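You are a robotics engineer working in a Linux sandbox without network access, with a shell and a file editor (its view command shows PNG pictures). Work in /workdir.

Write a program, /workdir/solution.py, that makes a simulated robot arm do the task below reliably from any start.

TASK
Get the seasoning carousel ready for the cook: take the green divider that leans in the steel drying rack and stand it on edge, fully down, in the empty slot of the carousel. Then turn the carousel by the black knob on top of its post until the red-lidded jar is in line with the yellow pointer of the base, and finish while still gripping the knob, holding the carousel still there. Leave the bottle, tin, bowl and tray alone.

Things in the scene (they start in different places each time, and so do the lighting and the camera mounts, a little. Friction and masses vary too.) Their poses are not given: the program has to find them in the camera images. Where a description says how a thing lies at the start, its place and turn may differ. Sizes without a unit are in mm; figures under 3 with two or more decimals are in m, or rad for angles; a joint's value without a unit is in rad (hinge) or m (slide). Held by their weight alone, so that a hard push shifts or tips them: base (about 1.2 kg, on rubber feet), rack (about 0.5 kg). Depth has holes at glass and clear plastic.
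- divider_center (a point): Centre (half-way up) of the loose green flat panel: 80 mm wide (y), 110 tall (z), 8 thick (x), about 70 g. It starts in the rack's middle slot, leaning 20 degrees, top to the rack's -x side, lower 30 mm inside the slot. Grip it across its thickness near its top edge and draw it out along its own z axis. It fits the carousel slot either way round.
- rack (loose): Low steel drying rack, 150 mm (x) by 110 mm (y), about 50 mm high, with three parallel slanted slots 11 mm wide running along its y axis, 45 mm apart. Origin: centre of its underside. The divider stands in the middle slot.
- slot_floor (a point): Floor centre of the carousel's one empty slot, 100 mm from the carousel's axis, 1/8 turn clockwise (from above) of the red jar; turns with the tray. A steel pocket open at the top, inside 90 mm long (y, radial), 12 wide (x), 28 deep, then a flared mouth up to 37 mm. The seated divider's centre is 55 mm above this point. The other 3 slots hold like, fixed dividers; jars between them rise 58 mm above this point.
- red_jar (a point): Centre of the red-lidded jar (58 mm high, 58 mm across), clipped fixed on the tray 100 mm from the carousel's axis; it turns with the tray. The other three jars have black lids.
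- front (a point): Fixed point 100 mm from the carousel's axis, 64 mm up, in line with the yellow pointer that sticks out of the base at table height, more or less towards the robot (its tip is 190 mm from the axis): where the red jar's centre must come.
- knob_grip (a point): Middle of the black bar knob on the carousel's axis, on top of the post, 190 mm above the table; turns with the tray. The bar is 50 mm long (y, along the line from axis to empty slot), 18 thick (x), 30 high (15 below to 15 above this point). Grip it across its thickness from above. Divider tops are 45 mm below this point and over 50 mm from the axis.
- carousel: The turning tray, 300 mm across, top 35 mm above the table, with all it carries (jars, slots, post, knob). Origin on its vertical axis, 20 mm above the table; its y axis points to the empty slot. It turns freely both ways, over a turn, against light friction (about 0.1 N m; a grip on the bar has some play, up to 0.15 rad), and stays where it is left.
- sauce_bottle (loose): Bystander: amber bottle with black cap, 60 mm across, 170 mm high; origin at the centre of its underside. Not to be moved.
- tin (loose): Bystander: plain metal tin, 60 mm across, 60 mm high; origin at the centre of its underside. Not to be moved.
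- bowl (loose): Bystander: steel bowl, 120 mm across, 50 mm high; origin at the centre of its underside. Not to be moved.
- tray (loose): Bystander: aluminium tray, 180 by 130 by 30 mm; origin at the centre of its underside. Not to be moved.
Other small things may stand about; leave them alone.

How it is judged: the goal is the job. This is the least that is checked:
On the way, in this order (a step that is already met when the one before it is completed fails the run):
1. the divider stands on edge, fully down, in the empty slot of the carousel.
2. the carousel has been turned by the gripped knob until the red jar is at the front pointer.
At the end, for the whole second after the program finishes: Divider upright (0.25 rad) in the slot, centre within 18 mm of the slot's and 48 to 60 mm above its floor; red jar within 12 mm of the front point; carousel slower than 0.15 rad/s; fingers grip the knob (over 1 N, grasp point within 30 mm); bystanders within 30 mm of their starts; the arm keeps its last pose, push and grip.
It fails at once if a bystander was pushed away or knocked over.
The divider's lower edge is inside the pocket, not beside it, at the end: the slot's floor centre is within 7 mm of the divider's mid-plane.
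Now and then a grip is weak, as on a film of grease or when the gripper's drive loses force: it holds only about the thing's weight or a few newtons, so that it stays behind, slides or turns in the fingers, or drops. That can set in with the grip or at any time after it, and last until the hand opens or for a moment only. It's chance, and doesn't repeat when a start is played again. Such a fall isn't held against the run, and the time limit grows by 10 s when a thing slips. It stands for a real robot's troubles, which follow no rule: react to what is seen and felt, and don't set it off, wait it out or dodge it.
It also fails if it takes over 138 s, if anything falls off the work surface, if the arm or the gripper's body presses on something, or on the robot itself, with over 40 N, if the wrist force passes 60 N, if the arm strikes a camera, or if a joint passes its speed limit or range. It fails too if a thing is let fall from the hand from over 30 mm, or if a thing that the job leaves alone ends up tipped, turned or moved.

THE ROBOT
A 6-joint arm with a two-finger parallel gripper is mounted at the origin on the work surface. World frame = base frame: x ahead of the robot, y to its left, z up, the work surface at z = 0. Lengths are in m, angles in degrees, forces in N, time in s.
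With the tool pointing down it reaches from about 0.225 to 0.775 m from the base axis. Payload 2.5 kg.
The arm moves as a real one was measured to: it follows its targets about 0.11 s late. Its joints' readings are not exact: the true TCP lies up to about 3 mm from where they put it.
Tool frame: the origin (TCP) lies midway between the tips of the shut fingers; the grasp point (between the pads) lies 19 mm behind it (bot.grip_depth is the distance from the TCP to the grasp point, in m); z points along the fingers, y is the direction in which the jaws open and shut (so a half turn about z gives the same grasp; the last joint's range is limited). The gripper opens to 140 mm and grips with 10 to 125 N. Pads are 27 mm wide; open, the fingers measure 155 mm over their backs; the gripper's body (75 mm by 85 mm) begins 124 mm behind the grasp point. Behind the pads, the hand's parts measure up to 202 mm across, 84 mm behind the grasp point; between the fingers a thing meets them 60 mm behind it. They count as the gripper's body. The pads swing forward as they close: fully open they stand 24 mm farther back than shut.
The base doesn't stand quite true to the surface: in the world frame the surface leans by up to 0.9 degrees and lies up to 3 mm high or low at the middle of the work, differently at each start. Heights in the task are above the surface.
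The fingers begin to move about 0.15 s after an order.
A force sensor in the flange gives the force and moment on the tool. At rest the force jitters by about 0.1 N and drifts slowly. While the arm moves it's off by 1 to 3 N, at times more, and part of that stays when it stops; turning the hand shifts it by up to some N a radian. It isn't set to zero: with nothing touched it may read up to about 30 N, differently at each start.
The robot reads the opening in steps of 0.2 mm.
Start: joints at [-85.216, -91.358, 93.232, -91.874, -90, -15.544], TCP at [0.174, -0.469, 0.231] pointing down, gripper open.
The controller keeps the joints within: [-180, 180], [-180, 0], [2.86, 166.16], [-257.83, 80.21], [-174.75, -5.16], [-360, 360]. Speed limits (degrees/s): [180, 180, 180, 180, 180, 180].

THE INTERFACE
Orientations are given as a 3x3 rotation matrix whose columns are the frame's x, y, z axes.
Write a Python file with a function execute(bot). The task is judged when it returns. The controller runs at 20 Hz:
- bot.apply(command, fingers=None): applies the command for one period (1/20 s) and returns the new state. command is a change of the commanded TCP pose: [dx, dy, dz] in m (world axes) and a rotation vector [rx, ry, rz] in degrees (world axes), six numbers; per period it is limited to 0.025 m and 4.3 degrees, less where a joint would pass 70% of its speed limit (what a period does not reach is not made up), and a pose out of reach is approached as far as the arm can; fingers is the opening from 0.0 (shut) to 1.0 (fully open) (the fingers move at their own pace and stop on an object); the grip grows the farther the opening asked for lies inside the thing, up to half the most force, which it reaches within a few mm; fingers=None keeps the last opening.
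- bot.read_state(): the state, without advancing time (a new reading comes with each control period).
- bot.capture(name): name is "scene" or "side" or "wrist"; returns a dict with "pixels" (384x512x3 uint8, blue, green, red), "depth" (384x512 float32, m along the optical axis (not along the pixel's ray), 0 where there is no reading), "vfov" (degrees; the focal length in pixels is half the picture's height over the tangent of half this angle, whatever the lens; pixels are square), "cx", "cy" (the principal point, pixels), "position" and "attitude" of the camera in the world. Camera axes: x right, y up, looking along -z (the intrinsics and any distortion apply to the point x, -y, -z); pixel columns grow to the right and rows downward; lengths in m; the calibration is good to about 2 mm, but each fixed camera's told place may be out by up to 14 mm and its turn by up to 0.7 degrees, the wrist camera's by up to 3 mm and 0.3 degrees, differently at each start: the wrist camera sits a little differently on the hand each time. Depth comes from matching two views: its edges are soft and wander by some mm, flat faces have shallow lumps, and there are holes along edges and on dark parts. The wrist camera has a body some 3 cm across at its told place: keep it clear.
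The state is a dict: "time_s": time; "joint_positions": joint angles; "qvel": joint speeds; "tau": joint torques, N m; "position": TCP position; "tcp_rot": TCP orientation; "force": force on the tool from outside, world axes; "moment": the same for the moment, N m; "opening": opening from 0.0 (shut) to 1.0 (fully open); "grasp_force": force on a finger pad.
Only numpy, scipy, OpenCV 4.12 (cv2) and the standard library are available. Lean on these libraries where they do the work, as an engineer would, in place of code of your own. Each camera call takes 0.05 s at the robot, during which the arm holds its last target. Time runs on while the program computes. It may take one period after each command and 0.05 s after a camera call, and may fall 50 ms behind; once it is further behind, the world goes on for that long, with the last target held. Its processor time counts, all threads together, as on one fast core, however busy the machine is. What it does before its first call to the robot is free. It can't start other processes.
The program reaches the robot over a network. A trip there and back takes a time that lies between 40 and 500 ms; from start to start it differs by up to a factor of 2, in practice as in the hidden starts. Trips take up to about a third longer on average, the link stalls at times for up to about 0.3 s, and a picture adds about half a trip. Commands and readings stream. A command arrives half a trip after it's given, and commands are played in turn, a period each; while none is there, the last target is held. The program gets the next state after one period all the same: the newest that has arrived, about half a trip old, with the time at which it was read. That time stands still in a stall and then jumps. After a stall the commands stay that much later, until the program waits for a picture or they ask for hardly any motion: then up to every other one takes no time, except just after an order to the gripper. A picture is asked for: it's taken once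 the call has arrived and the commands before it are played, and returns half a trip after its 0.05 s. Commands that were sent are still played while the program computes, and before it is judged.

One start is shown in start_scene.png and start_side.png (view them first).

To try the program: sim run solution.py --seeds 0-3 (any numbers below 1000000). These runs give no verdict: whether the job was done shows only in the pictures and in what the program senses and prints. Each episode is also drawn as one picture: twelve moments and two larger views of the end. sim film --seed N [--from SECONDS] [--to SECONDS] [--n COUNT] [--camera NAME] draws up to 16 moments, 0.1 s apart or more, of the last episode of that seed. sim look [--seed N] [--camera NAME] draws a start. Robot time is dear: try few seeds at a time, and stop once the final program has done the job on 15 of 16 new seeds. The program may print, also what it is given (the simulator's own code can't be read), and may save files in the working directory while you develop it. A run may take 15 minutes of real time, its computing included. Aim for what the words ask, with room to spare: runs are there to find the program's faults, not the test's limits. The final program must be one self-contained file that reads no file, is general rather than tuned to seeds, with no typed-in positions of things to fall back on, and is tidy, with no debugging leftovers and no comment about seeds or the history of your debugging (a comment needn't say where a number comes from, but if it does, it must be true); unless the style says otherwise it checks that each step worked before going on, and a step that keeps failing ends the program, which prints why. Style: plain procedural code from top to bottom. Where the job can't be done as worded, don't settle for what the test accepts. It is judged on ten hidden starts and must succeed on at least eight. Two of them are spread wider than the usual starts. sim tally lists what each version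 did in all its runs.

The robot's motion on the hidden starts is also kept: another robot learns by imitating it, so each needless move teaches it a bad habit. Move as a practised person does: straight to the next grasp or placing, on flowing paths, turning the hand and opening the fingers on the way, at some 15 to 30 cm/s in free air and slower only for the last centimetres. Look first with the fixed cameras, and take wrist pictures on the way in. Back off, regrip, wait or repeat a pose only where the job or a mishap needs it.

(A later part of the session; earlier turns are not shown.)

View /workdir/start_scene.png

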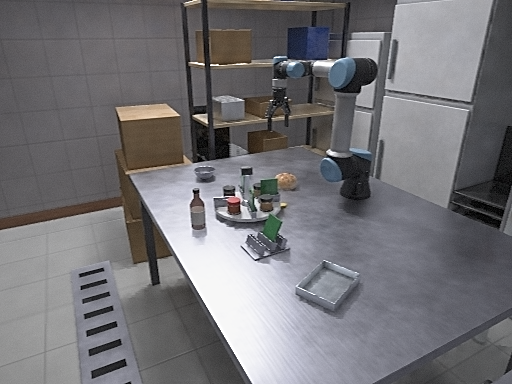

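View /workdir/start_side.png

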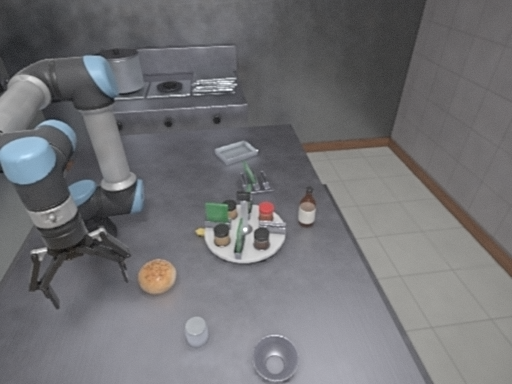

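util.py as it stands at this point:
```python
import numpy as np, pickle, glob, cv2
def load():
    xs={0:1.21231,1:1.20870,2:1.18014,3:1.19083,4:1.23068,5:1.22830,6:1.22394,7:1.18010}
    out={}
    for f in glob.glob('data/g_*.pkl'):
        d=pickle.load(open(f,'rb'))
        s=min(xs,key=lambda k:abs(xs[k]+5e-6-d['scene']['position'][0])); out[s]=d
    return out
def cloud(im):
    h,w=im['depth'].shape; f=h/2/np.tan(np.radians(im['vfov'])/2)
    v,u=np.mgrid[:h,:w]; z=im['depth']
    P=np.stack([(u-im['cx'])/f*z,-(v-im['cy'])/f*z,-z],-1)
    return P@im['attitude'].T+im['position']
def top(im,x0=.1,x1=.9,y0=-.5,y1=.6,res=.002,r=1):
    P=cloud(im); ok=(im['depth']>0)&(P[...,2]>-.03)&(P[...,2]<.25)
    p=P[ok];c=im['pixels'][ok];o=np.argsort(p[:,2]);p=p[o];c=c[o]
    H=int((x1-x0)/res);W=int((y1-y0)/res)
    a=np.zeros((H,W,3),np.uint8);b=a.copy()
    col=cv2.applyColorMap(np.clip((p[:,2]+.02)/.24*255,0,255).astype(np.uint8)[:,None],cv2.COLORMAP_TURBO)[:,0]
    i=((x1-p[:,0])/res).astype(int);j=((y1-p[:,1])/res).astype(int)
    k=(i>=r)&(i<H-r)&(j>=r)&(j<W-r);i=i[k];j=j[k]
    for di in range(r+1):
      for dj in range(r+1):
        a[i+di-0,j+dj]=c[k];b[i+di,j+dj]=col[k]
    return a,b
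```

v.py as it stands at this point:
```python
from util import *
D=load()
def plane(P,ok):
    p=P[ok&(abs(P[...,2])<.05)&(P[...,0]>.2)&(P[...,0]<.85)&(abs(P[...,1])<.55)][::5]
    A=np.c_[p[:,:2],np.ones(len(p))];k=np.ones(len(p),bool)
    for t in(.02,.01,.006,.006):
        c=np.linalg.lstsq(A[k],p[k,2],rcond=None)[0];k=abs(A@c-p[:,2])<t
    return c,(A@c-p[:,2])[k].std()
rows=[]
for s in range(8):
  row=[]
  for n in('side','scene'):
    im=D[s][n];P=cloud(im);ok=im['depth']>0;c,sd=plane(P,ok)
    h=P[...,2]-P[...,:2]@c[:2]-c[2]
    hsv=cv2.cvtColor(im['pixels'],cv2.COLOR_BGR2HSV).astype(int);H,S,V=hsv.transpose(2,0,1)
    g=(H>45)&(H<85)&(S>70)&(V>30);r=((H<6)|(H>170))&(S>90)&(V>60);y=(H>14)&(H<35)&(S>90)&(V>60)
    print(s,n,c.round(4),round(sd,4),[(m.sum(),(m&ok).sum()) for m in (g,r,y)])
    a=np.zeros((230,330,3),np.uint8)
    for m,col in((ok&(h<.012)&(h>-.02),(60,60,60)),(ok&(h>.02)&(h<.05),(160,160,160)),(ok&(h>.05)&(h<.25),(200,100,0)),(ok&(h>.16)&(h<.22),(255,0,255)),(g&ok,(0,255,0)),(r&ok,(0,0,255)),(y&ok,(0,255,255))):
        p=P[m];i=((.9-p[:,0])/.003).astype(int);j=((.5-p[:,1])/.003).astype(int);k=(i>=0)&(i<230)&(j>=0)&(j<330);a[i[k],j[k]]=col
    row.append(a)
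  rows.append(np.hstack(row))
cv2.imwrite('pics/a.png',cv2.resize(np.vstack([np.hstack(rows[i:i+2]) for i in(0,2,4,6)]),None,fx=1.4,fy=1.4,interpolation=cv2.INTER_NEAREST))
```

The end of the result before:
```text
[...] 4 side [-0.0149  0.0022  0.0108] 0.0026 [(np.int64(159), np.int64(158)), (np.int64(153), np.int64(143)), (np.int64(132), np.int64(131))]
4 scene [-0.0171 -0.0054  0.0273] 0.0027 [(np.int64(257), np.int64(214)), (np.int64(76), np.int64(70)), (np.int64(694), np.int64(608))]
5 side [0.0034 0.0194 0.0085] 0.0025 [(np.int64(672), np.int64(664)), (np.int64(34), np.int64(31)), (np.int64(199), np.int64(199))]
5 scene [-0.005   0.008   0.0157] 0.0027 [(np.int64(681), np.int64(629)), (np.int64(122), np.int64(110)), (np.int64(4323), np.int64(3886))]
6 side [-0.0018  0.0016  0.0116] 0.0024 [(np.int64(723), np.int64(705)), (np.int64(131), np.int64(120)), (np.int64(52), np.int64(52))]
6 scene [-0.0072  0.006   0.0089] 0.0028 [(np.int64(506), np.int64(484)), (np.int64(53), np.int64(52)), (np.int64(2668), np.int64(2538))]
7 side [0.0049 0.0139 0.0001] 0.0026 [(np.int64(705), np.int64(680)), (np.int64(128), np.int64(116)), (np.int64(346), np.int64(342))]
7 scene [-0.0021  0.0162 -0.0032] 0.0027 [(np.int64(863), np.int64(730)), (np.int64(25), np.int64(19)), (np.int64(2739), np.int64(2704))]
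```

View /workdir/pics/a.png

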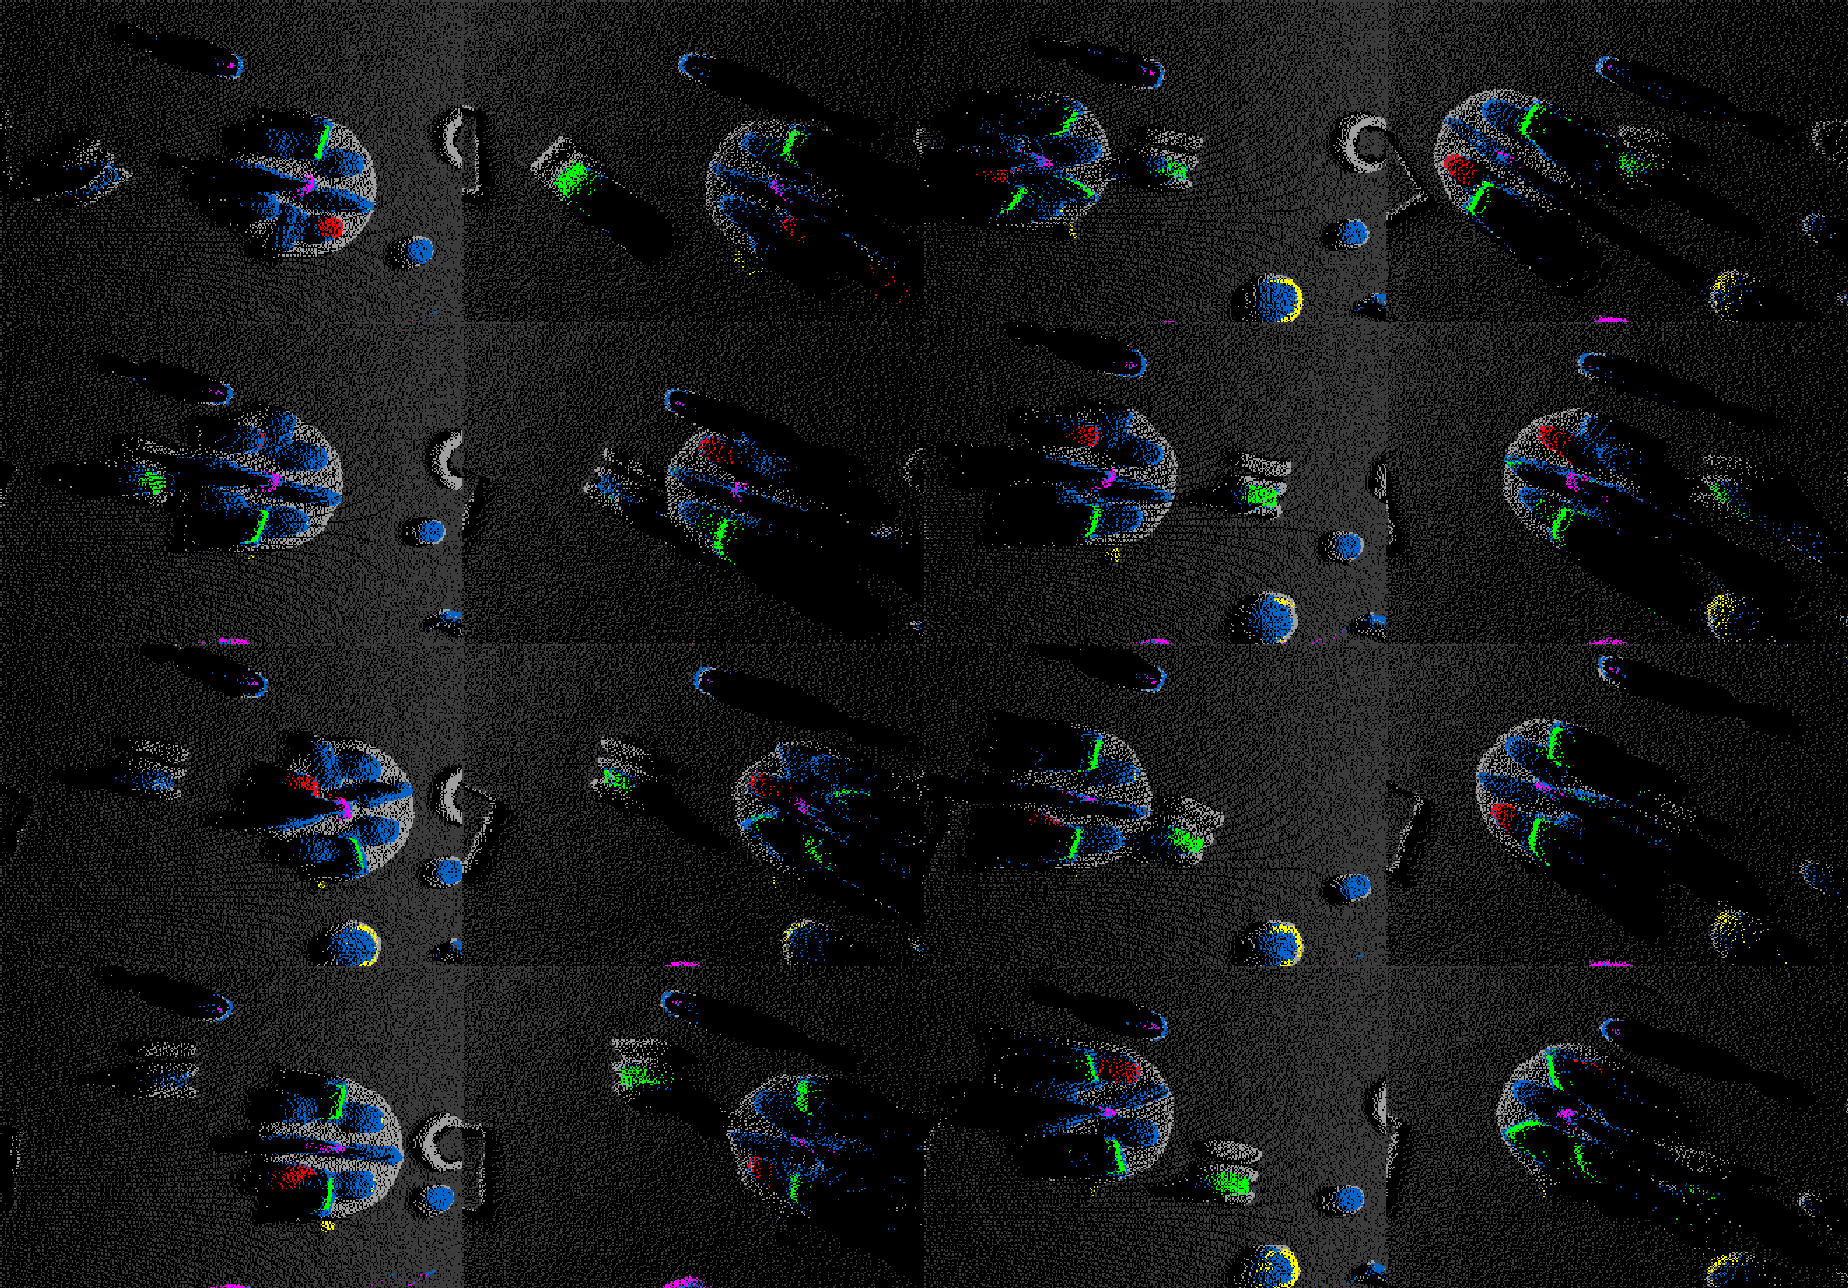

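```bash
cd /workdir; cat > coarse.py <<'E'
import numpy as np, cv2
from scipy.spatial.transform import Rotation as Rot
from util import cloud
def level(im):
    P=cloud(im);ok=(im['depth']>0)&(np.hypot(P[...,0],P[...,1])<.9)&(P[...,0]>.1)
    p=P[ok&(abs(P[...,2])<.05)][::5]
    A=np.c_[p[:,:2],np.ones(len(p))];k=np.ones(len(p),bool)
    for t in(.02,.01,.006,.006):
        c=np.linalg.lstsq(A[k],p[k,2],rcond=None)[0];k=abs(A@c-p[:,2])<t
    P[...,2]-=P[...,:2]@c[:2]+c[2]
    b,g,r=im['pixels'].astype(float).transpose(2,0,1)
    return P[ok],((g-np.maximum(r,b))/(g+20))[ok],((r-2*g+b)/(r+20)*((r-g)/(r+20)>.2))[ok]
def coarse(ims):
    L=[level(i) for i in ims]
    P,G,R=[np.concatenate(x) for x in zip(*L)]
    def grid(p):
        a=np.zeros((200,400),np.float32);a[(p[:,0]/.005).astype(int),((p[:,1]+1)/.005).astype(int)]=1;return a
    disc=cv2.getStructuringElement(cv2.MORPH_ELLIPSE,(61,61)).astype(np.float32)
    sc=cv2.filter2D(grid(P[(P[:,2]>.02)&(P[:,2]<.15)])-grid(P[P[:,2]<.01]),-1,disc)
    i,j=np.unravel_index(sc.argmax(),sc.shape);c=np.array([i+.5,j+.5])*.005-[0,1]
    d=P[:,:2]-c;r=np.hypot(*d.T);z=d[:,0]+1j*d[:,1]
    k=(R>.2)&(r>.06)&(r<.14)&(P[:,2]>.07)&(P[:,2]<.11)
    th=np.angle(z[k].sum())-np.pi/4
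    out=[]
    for p,g,_ in L+[(P,G,R)]:
        k2=(g>.12)&(np.hypot(*(p[:,:2]-c).T)>.18)&(p[:,2]>.03)&(p[:,2]<.14)
        q=p[k2]
        if len(q)<5: out.append(None);continue
        m=np.median(q,0);q=q[np.linalg.norm(q-m,axis=1)<.07]
        n=np.linalg.svd(q-q.mean(0),full_matrices=False)[2][2];n*=np.sign(n[2])
        out.append((len(q),m.round(3),np.degrees(np.arctan2(n[1],n[0])).round(),np.degrees(np.arcsin(n[2])).round()))
    return c,th,k.sum(),out
if __name__=='__main__':
    from util import load
    D=load()
    for s in range(8):
        c,th,n,o=coarse([D[s]['side'],D[s]['scene']]);print(s,c,np.degrees(th).round(),n,*o,sep='\n   ')
E
python3 coarse.py
```

```text
0
   [ 0.4975 -0.1525]
   -191.0
   211
   (20, array([0.515, 0.261, 0.096]), np.float64(33.0), np.float64(16.0))
   (445, array([0.518, 0.268, 0.08 ]), np.float64(43.0), np.float64(36.0))
   (465, array([0.518, 0.267, 0.081]), np.float64(43.0), np.float64(35.0))
1
   [0.5575 0.2475]
   54.0
   191
   (202, array([ 0.539, -0.036,  0.084]), np.float64(-16.0), np.float64(26.0))
   (104, array([ 0.548, -0.017,  0.077]), np.float64(-16.0), np.float64(24.0))
   (305, array([ 0.543, -0.027,  0.082]), np.float64(-17.0), np.float64(26.0))
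2
   [ 0.5575 -0.0775]
   -19.0
   108
   (187, array([0.556, 0.168, 0.085]), np.float64(-42.0), np.float64(27.0))
   (68, array([0.546, 0.198, 0.079]), np.float64(-38.0), np.float64(18.0))
   (255, array([0.553, 0.177, 0.083]), np.float64(-17.0), np.float64(25.0))
3
   [0.5675 0.1075]
   -20.0
   209
   (298, array([ 0.528, -0.227,  0.079]), np.float64(-12.0), np.float64(27.0))
   (104, array([ 0.529, -0.219,  0.075]), np.float64(-33.0), np.float64(10.0))
   (406, array([ 0.528, -0.224,  0.078]), np.float64(-16.0), np.float64(25.0))
4
   [ 0.5475 -0.2325]
   11.0
   211
   (40, array([0.601, 0.154, 0.098]), np.float64(-7.0), np.float64(27.0))
   (124, array([0.611, 0.173, 0.079]), np.float64(-20.0), np.float64(32.0))
   (164, array([0.608, 0.167, 0.083]), np.float64(-16.0), np.float64(30.0))
5
   [0.5725 0.1575]
   68.0
   150
   (273, array([ 0.478, -0.064,  0.082]), np.float64(-27.0), np.float64(27.0))
   None
   (275, array([ 0.478, -0.064,  0.082]), np.float64(-28.0), np.float64(27.0))
6
   [ 0.5125 -0.2125]
   80.0
   176
   None
   (224, array([0.661, 0.131, 0.08 ]), np.float64(-5.0), np.float64(27.0))
   (224, array([0.661, 0.131, 0.08 ]), np.float64(-5.0), np.float64(27.0))
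7
   [0.5825 0.1125]
   -70.0
   140
   (312, array([ 0.435, -0.163,  0.075]), np.float64(-9.0), np.float64(27.0))
   (24, array([ 0.418, -0.159,  0.094]), np.float64(-27.0), np.float64(56.0))
   (336, array([ 0.433, -0.162,  0.077]), np.float64(-10.0), np.float64(28.0))
```

```bash
cd /workdir; cat > grab2.py <<'E'
import numpy as np, pickle, time, sys, cv2
from scipy.spatial.transform import Rotation as Rot
E
sed -n '/^def cloud/,/^def top/p' util.py | head -n -1 >> grab2.py
sed -n '/^def level/,/^if __name/p' coarse.py | head -n -1 >> grab2.py
cat >> grab2.py <<'E'
def down(yaw): return Rot.from_euler('z',yaw)*Rot.from_euler('x',np.pi)
def execute(bot):
    s=bot.read_state();cur=[s['position'].copy(),Rot.from_matrix(s['tcp_rot'])];log=[]
    d={n:bot.capture(n) for n in('side','scene')}
    c,th,_,o=coarse([d['side'],d['scene']]);o=max([x for x in o[:2] if x],key=lambda x:x[0])
    def go(p,R,f=None):
        p0,R0=cur;rv=(R*R0.inv()).as_rotvec();T=max(np.linalg.norm(p-p0)/.25,np.linalg.norm(rv)/.85,.5);n=int(T*20)
        for i in range(1,n+1):
            u=(1-np.cos(np.pi*i/n))/2;q=p0+u*(p-p0);Q=Rot.from_rotvec(rv*u)*R0
            s=bot.apply(np.r_[q-cur[0],(Q*cur[1].inv()).as_rotvec(degrees=True)],f);cur[:]=q,Q;log.append((q,Q.as_matrix(),s))
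    def snap(n):
        d[n]=bot.capture('wrist');s=bot.read_state();d[n]['state']=s;d[n]['cmd']=(cur[0],cur[1].as_matrix())
        print(n,s['time_s'],((s['position']-cur[0])*1e3).round(1),s['joint_positions'].round())
    yaw=np.radians(o[2]);m=o[1];ax=np.array([np.cos(yaw),np.sin(yaw),0]);ay=np.array([-ax[1],ax[0],0])
    R=down(yaw-np.pi/2)
    go(np.r_[m[:2],.26]-.06*ax,R,.45)
    Rt=Rot.from_rotvec(-np.radians(24)*ay)*R
    go(m-.12*Rt.apply([0,0,1]),Rt);snap('B');snap('B2')
    go(np.r_[m[:2],.28]-.06*ax,R,.06);snap('A')
    y=th if np.cos(th-(yaw-np.pi/2))>0 else th+np.pi
    e=np.array([np.cos(th),np.sin(th)])
    go(np.r_[c+.1*e,.25],down(y));snap('C')
    go(np.r_[c,.23],down(y),.35);snap('E')
    d['log']=log;d['c']=(c,th,o)
    pickle.dump(d,open('data/w_%.4f.pkl'%d['scene']['position'][0],'wb'))
E
sim run grab2.py --seeds 0-3; ls data pics
```

```text
seed 0: ran (10.94 s)
  peaks (forces smoothed over 0.04 s; joint_speed as a share of its limit): {'wrist_N': 2.8, 'joint_speed': 0.6}
  printed:
    B 4.9167 [-0.2 -0.3  0.2] [  -0. -102.  117. -123.  -73.   48.]
    B2 5.3583 [ 0. -0.  0.] [  -0. -102.  117. -123.  -73.   48.]
    A 6.4583 [ 0.3  0.2 -0.4] [ 10. -88.  82. -85. -90.  55.]
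    C 8.4417 [ 0.   0.2 -0. ] [ -37. -102.  100.  -88.  -90.  -24.]
    E 9.45 [-1.1  0.2 -0.1] [-32. -88.  90. -92. -90. -19.]
seed 1: ran (9.95 s)
  peaks (forces smoothed over 0.04 s; joint_speed as a share of its limit): {'wrist_N': 2.59, 'joint_speed': 0.65}
  printed:
    B 4.0667 [-0.3  0.1  0.2] [ -19. -109.  123. -128.  -90.   89.]
    B2 4.5167 [ 0. -0.  0.] [ -19. -109.  123. -128.  -90.   89.]
    A 5.4917 [ 0.7 -0.3 -2. ] [-19. -94.  89. -86. -90.  89.]
    C 7.475 [ 0.1 -0.3 -1.6] [ 17. -63.  56. -83. -90. 143.]
    E 8.5 [ 0.5  0.2 -1.1] [ 11. -76.  77. -91. -90. 137.]
seed 2: ran (12.2 s)
  peaks (forces smoothed over 0.04 s; joint_speed as a share of its limit): {'wrist_N': 2.73, 'joint_speed': 0.56}
  printed:
    B 5.4167 [-0.1  0.1  0. ] [  19.  -90.  106. -120. -109.  143.]
    B2 6.0833 [-0. -0.  0.] [  19.  -90.  106. -120. -109.  143.]
    A 7.2917 [ 0.1 -0.1 -0.1] [  8. -84.  79. -85. -90. 134.]
    C 9.475 [-0. -0. -0.] [-21. -68.  63. -85. -90. 176.]
    E 10.7 [ 0.1 -0.   0.2] [-22. -83.  84. -92. -90. 175.]
seed 3: ran (9.69 s)
  peaks (forces smoothed over 0.04 s; joint_speed as a share of its limit): {'wrist_N': 2.84, 'joint_speed': 0.64}
  printed:
    B 3.4 [-0.5  0.1  0.3] [ -48. -104.  120. -126.  -77.   58.]
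    B2 3.8833 [-0. -0.  0.] [ -48. -104.  120. -127.  -77.   58.]
    A 4.8667 [ 0.6 -0.3 -1.2] [-40. -89.  84. -85. -90.  64.]
    C 7.1583 [-0.  -0.1 -0.5] [ -5. -67.  62. -84. -90.  12.]
    E 8.2417 [ 0.4 -0.  -0.1] [ -3. -81.  82. -91. -90.  14.]
seed 0 drawn, picture: /workdir/pics/film_12_0.png
seed 1 drawn, picture: /workdir/pics/film_12_1.png
seed 2 drawn, picture: /workdir/pics/film_12_2.png
seed 3 drawn, picture: /workdir/pics/film_12_3.png
4 run
data:
g_1799224513182536427.pkl
g_1799224513259301842.pkl
g_1799224513281238261.pkl
g_1799224513414557423.pkl
g_1799224518527153528.pkl
g_1799224518590999494.pkl
g_1799224518621382482.pkl
g_1799224519099373394.pkl
w_1.1801.pkl
w_1.1908.pkl
w_1.2087.pkl
w_1.2123.pkl

pics:
a.png
b.png
c.png
film_12_0.png
film_12_1.png
film_12_2.png
film_12_3.png
```

```bash
cd /workdir; cat > v.py <<'E'
from util import *
W=[pickle.load(open('data/w_%s.pkl'%x,'rb')) for x in('1.2123','1.2087','1.1801','1.1908')]
cv2.imwrite('pics/a.png',np.vstack([np.hstack([d[n]['pixels'] for n in 'BACE']) for d in W]))
def dz(im):
    h=cloud(im)[...,2];a=cv2.applyColorMap(np.clip((h+.02)/.26*255,0,255).astype(np.uint8),cv2.COLORMAP_TURBO);a[im['depth']==0]=0;return a
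cv2.imwrite('pics/b.png',np.vstack([np.hstack([dz(d[n]) for n in 'BACE']) for d in W]))
for d in W:
  for n in ['B','B2','A','C','E']:
    s=d[n]['state'];R=s['tcp_rot'];print(n,(R.T@(d[n]['position']-s['position'])*1e3).round(1),d[n]['depth'][d[n]['depth']>0].min(),s['opening'],s['force'].round(1))
E
python3 v.py
```

View /workdir/pics/a.png

View /workdir/pics/b.png

```text
B [  79.7  -26.5 -230.9] 0.06412498 0.4505714285714285 [  0.6   9.5 -13.5]
B2 [  79.3  -14.  -225. ] 0.06472866 0.4505714285714285 [  0.1   9.3 -13.3]
A [  79.7   -4.8 -215.4] 0.064277954 0.060471428571428565 [  0.5   9.4 -15.8]
C [  79.4  -19.4 -225.4] 0.06335539 0.060471428571428565 [ -4.9   6.7 -15.5]
E [  67.3  -13.9 -227.7] 0.06430278 0.34978571428571426 [ -4.5   6.4 -16. ]
B [  79.3  -28.1 -231.2] 0.06390067 0.4505714285714285 [-5.  -8.8 -3.9]
B2 [  79.3  -14.  -225. ] 0.06373938 0.4505714285714285 [-5.1 -9.2 -4.1]
A [  79.4   -5.9 -216.9] 0.06392211 0.060471428571428565 [ -2.6 -10.5  -4.2]
C [  85.1  -16.1 -225.4] 0.06355156 0.060471428571428565 [-5.5 -9.9 -3.9]
E [  69.2  -14.2 -227.1] 0.06381936 0.34978571428571426 [-4.7 -9.6 -3.8]
B [  79.1  -20.6 -228. ] 0.064930126 0.4505714285714285 [ -3.6  -4.2 -12.2]
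B2 [  79.3  -14.  -225. ] 0.0650409 0.4505714285714285 [ -3.3  -4.7 -12.5]
A [  78.8   -4.9 -215.5] 0.06496869 0.060471428571428565 [ -3.1  -4.8 -13.3]
C [  83.1  -11.2 -225.4] 0.06510107 0.060471428571428565 [ -4.9  -3.4 -13.3]
E [  66.5  -14.  -227.8] 0.06518386 0.34978571428571426 [ -3.7  -3.  -13.5]
B [  79.7  -28.1 -232.1] 0.062418737 0.4505714285714285 [ 4.3 -1.3  0.3]
B2 [  79.3  -14.  -225. ] 0.06264993 0.4505714285714285 [ 4.7 -1.2  0.9]
A [  79.8   -4.1 -214.2] 0.06305955 0.060471428571428565 [ 5.  -0.4  0.6]
C [  78.4   -8.8 -225.4] 0.06252515 0.060471428571428565 [ 2.6 -0.4  0.3]
E [  92.   -14.1 -227.5] 0.06282057 0.34978571428571426 [ 2.7  0.1 -0.6]
```

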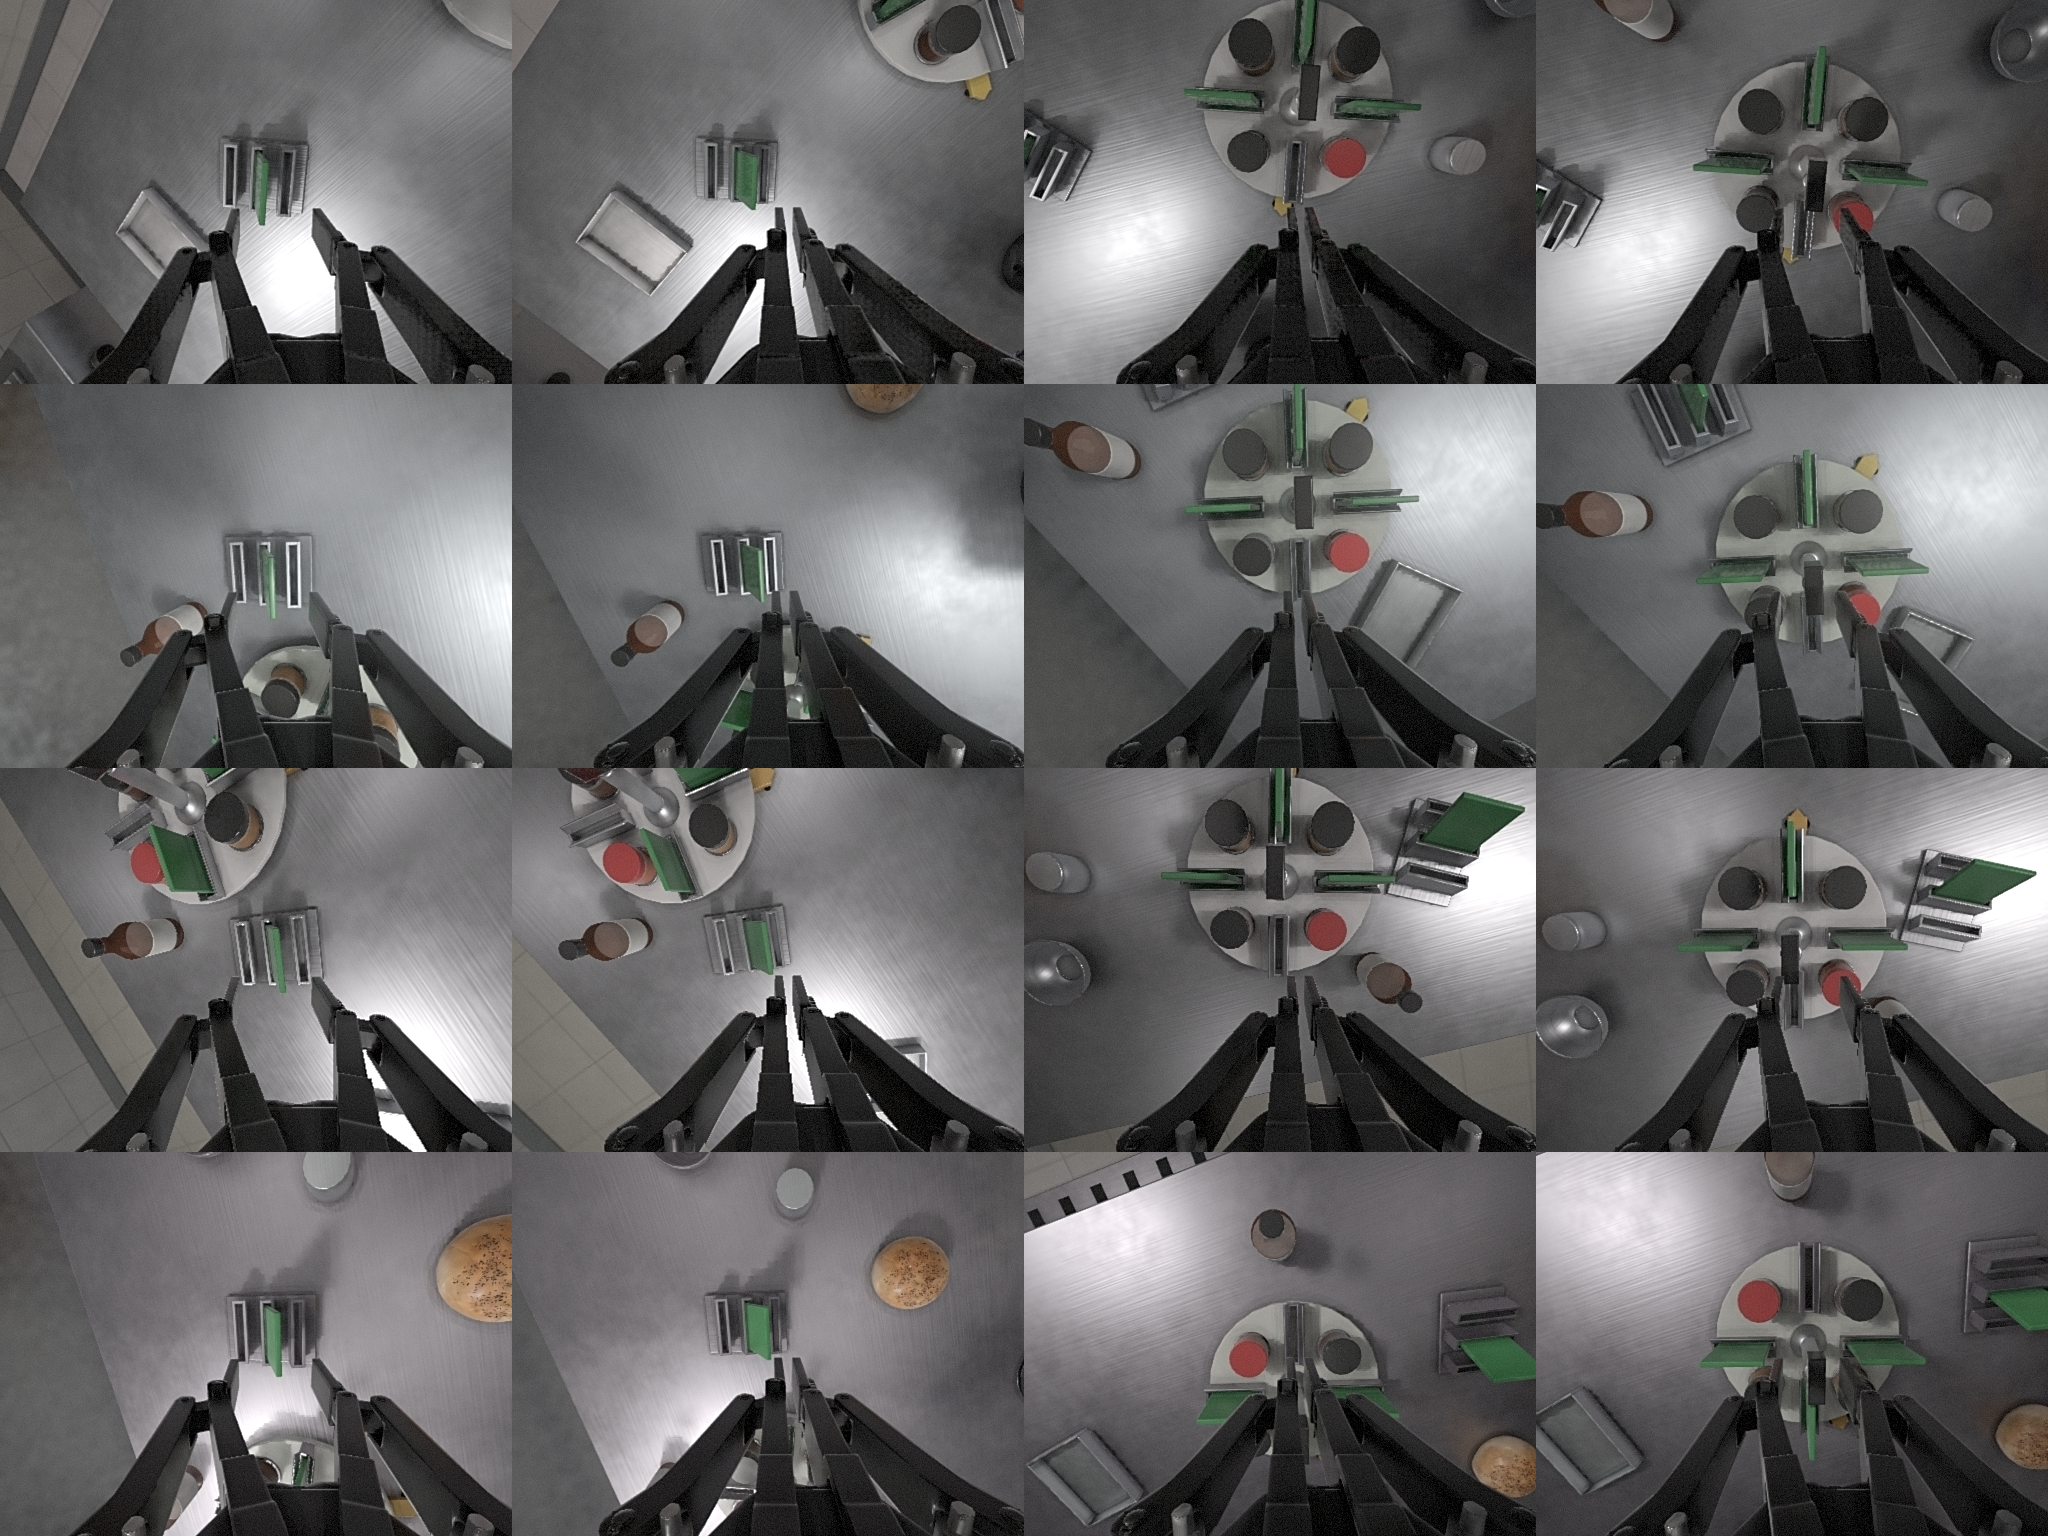

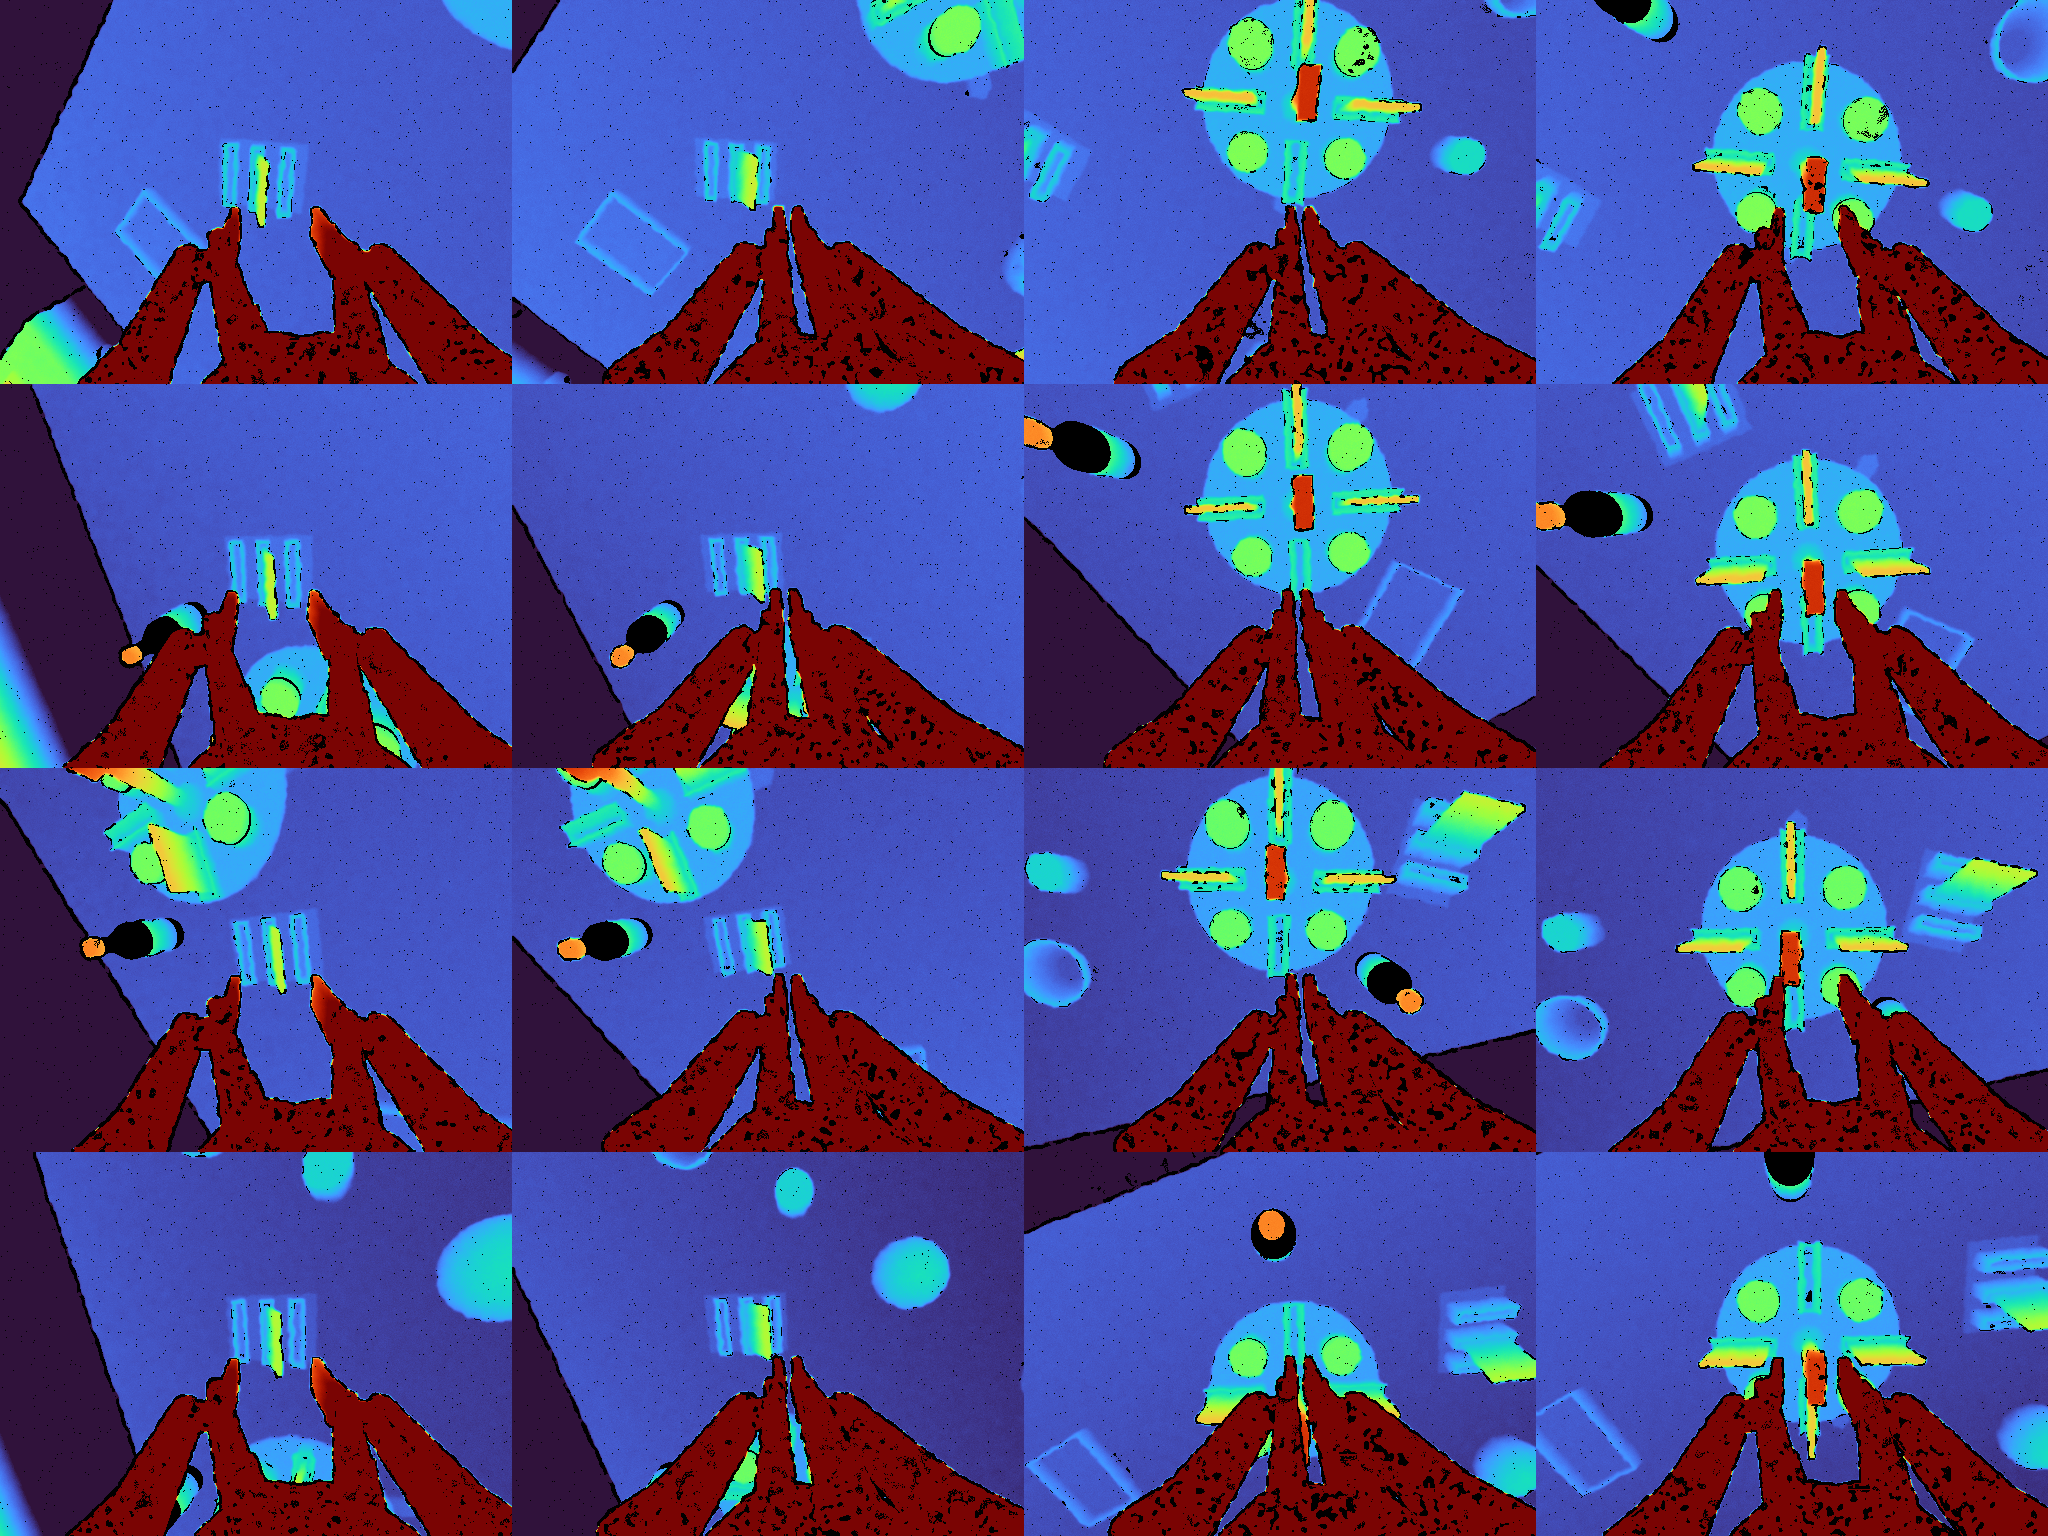

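```bash
cd /workdir; cat > v.py <<'E'
from util import *
W=[pickle.load(open('data/w_%s.pkl'%x,'rb')) for x in('1.2123','1.2087','1.1801','1.1908')]
rows=[]
for d in W:
  r=[]
  for n,(x,y) in (('B',(220,130)),('A',(190,130))):
    px=d[n]['pixels'][y:y+100,x:x+90];b,g,rr=px.astype(float).transpose(2,0,1)
    G=(g-np.maximum(rr,b))/(g+20)
    h=cloud(d[n])[y:y+100,x:x+90,2];a=cv2.applyColorMap(np.clip((h)/.13*255,0,255).astype(np.uint8),cv2.COLORMAP_TURBO)
    r+=[px,cv2.applyColorMap(np.clip(G/.4*255,0,255).astype(np.uint8),cv2.COLORMAP_JET),a]
  rows.append(np.hstack(r))
cv2.imwrite('pics/a.png',cv2.resize(np.vstack(rows),None,fx=3.5,fy=3.5,interpolation=cv2.INTER_NEAREST))
D=load();rows=[]
for s in range(8):
    d=D[s];st=d['state'];P=(cloud(d['wrist'])-st['position'])@st['tcp_rot'];ok=(d['wrist']['depth']>0)&(P[...,2]<.01)&(P[...,2]>-.1)&(abs(P[...,0])<.03)
    p=P[ok];a=np.zeros((200,800,3),np.uint8);
    col=cv2.applyColorMap(np.clip((p[:,0]+.02)/.04*255,0,255).astype(np.uint8)[:,None],cv2.COLORMAP_TURBO)[:,0]
    i=(-p[:,2]*2000).astype(int).clip(0,199);j=((p[:,1]+.1)*4000).astype(int).clip(0,799);a[i,j]=col;rows.append(cv2.dilate(a,np.ones((2,3))))
    o=[]
    for sg in(-1,1):
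        q=p[(p[:,1]*sg>.05)&(p[:,2]>-.06)&(p[:,2]<-.035)]
        face=q[abs(q[:,0])<.007];edge=q[(abs(q[:,1])>np.median(abs(face[:,1]))+.002)&(q[:,0]>0)]
        o+=[np.median(face[:,1]),np.median(edge[:,0]),np.percentile(p[p[:,1]*sg>.05,2],99)]
    print(s,(np.array(o)*1e3).round(1))
cv2.imwrite('pics/b.png',np.vstack([np.hstack(rows[i:i+2]) for i in (0,2,4,6)]))
E
python3 v.py
```

View /workdir/pics/a.png

View /workdir/pics/b.png

```text
0 [-70.4  10.7 -13.5  70.   11.2 -17.3]
1 [-73.3  11.5  -6.3  66.6  11.1  -9. ]
2 [-70.5  10.5 -10.8  69.4   9.9 -12.5]
3 [-71.   12.6  -8.7  69.   11.8 -18. ]
4 [-71.   13.2 -11.4  68.8  13.6 -19.4]
5 [-70.4  15.  -12.5  69.5  13.9 -20.8]
6 [-70.6  11.5 -17.9  70.1  12.2 -14.3]
7 [-71.8  11.9 -12.5  68.5  12.1  -9.2]
```

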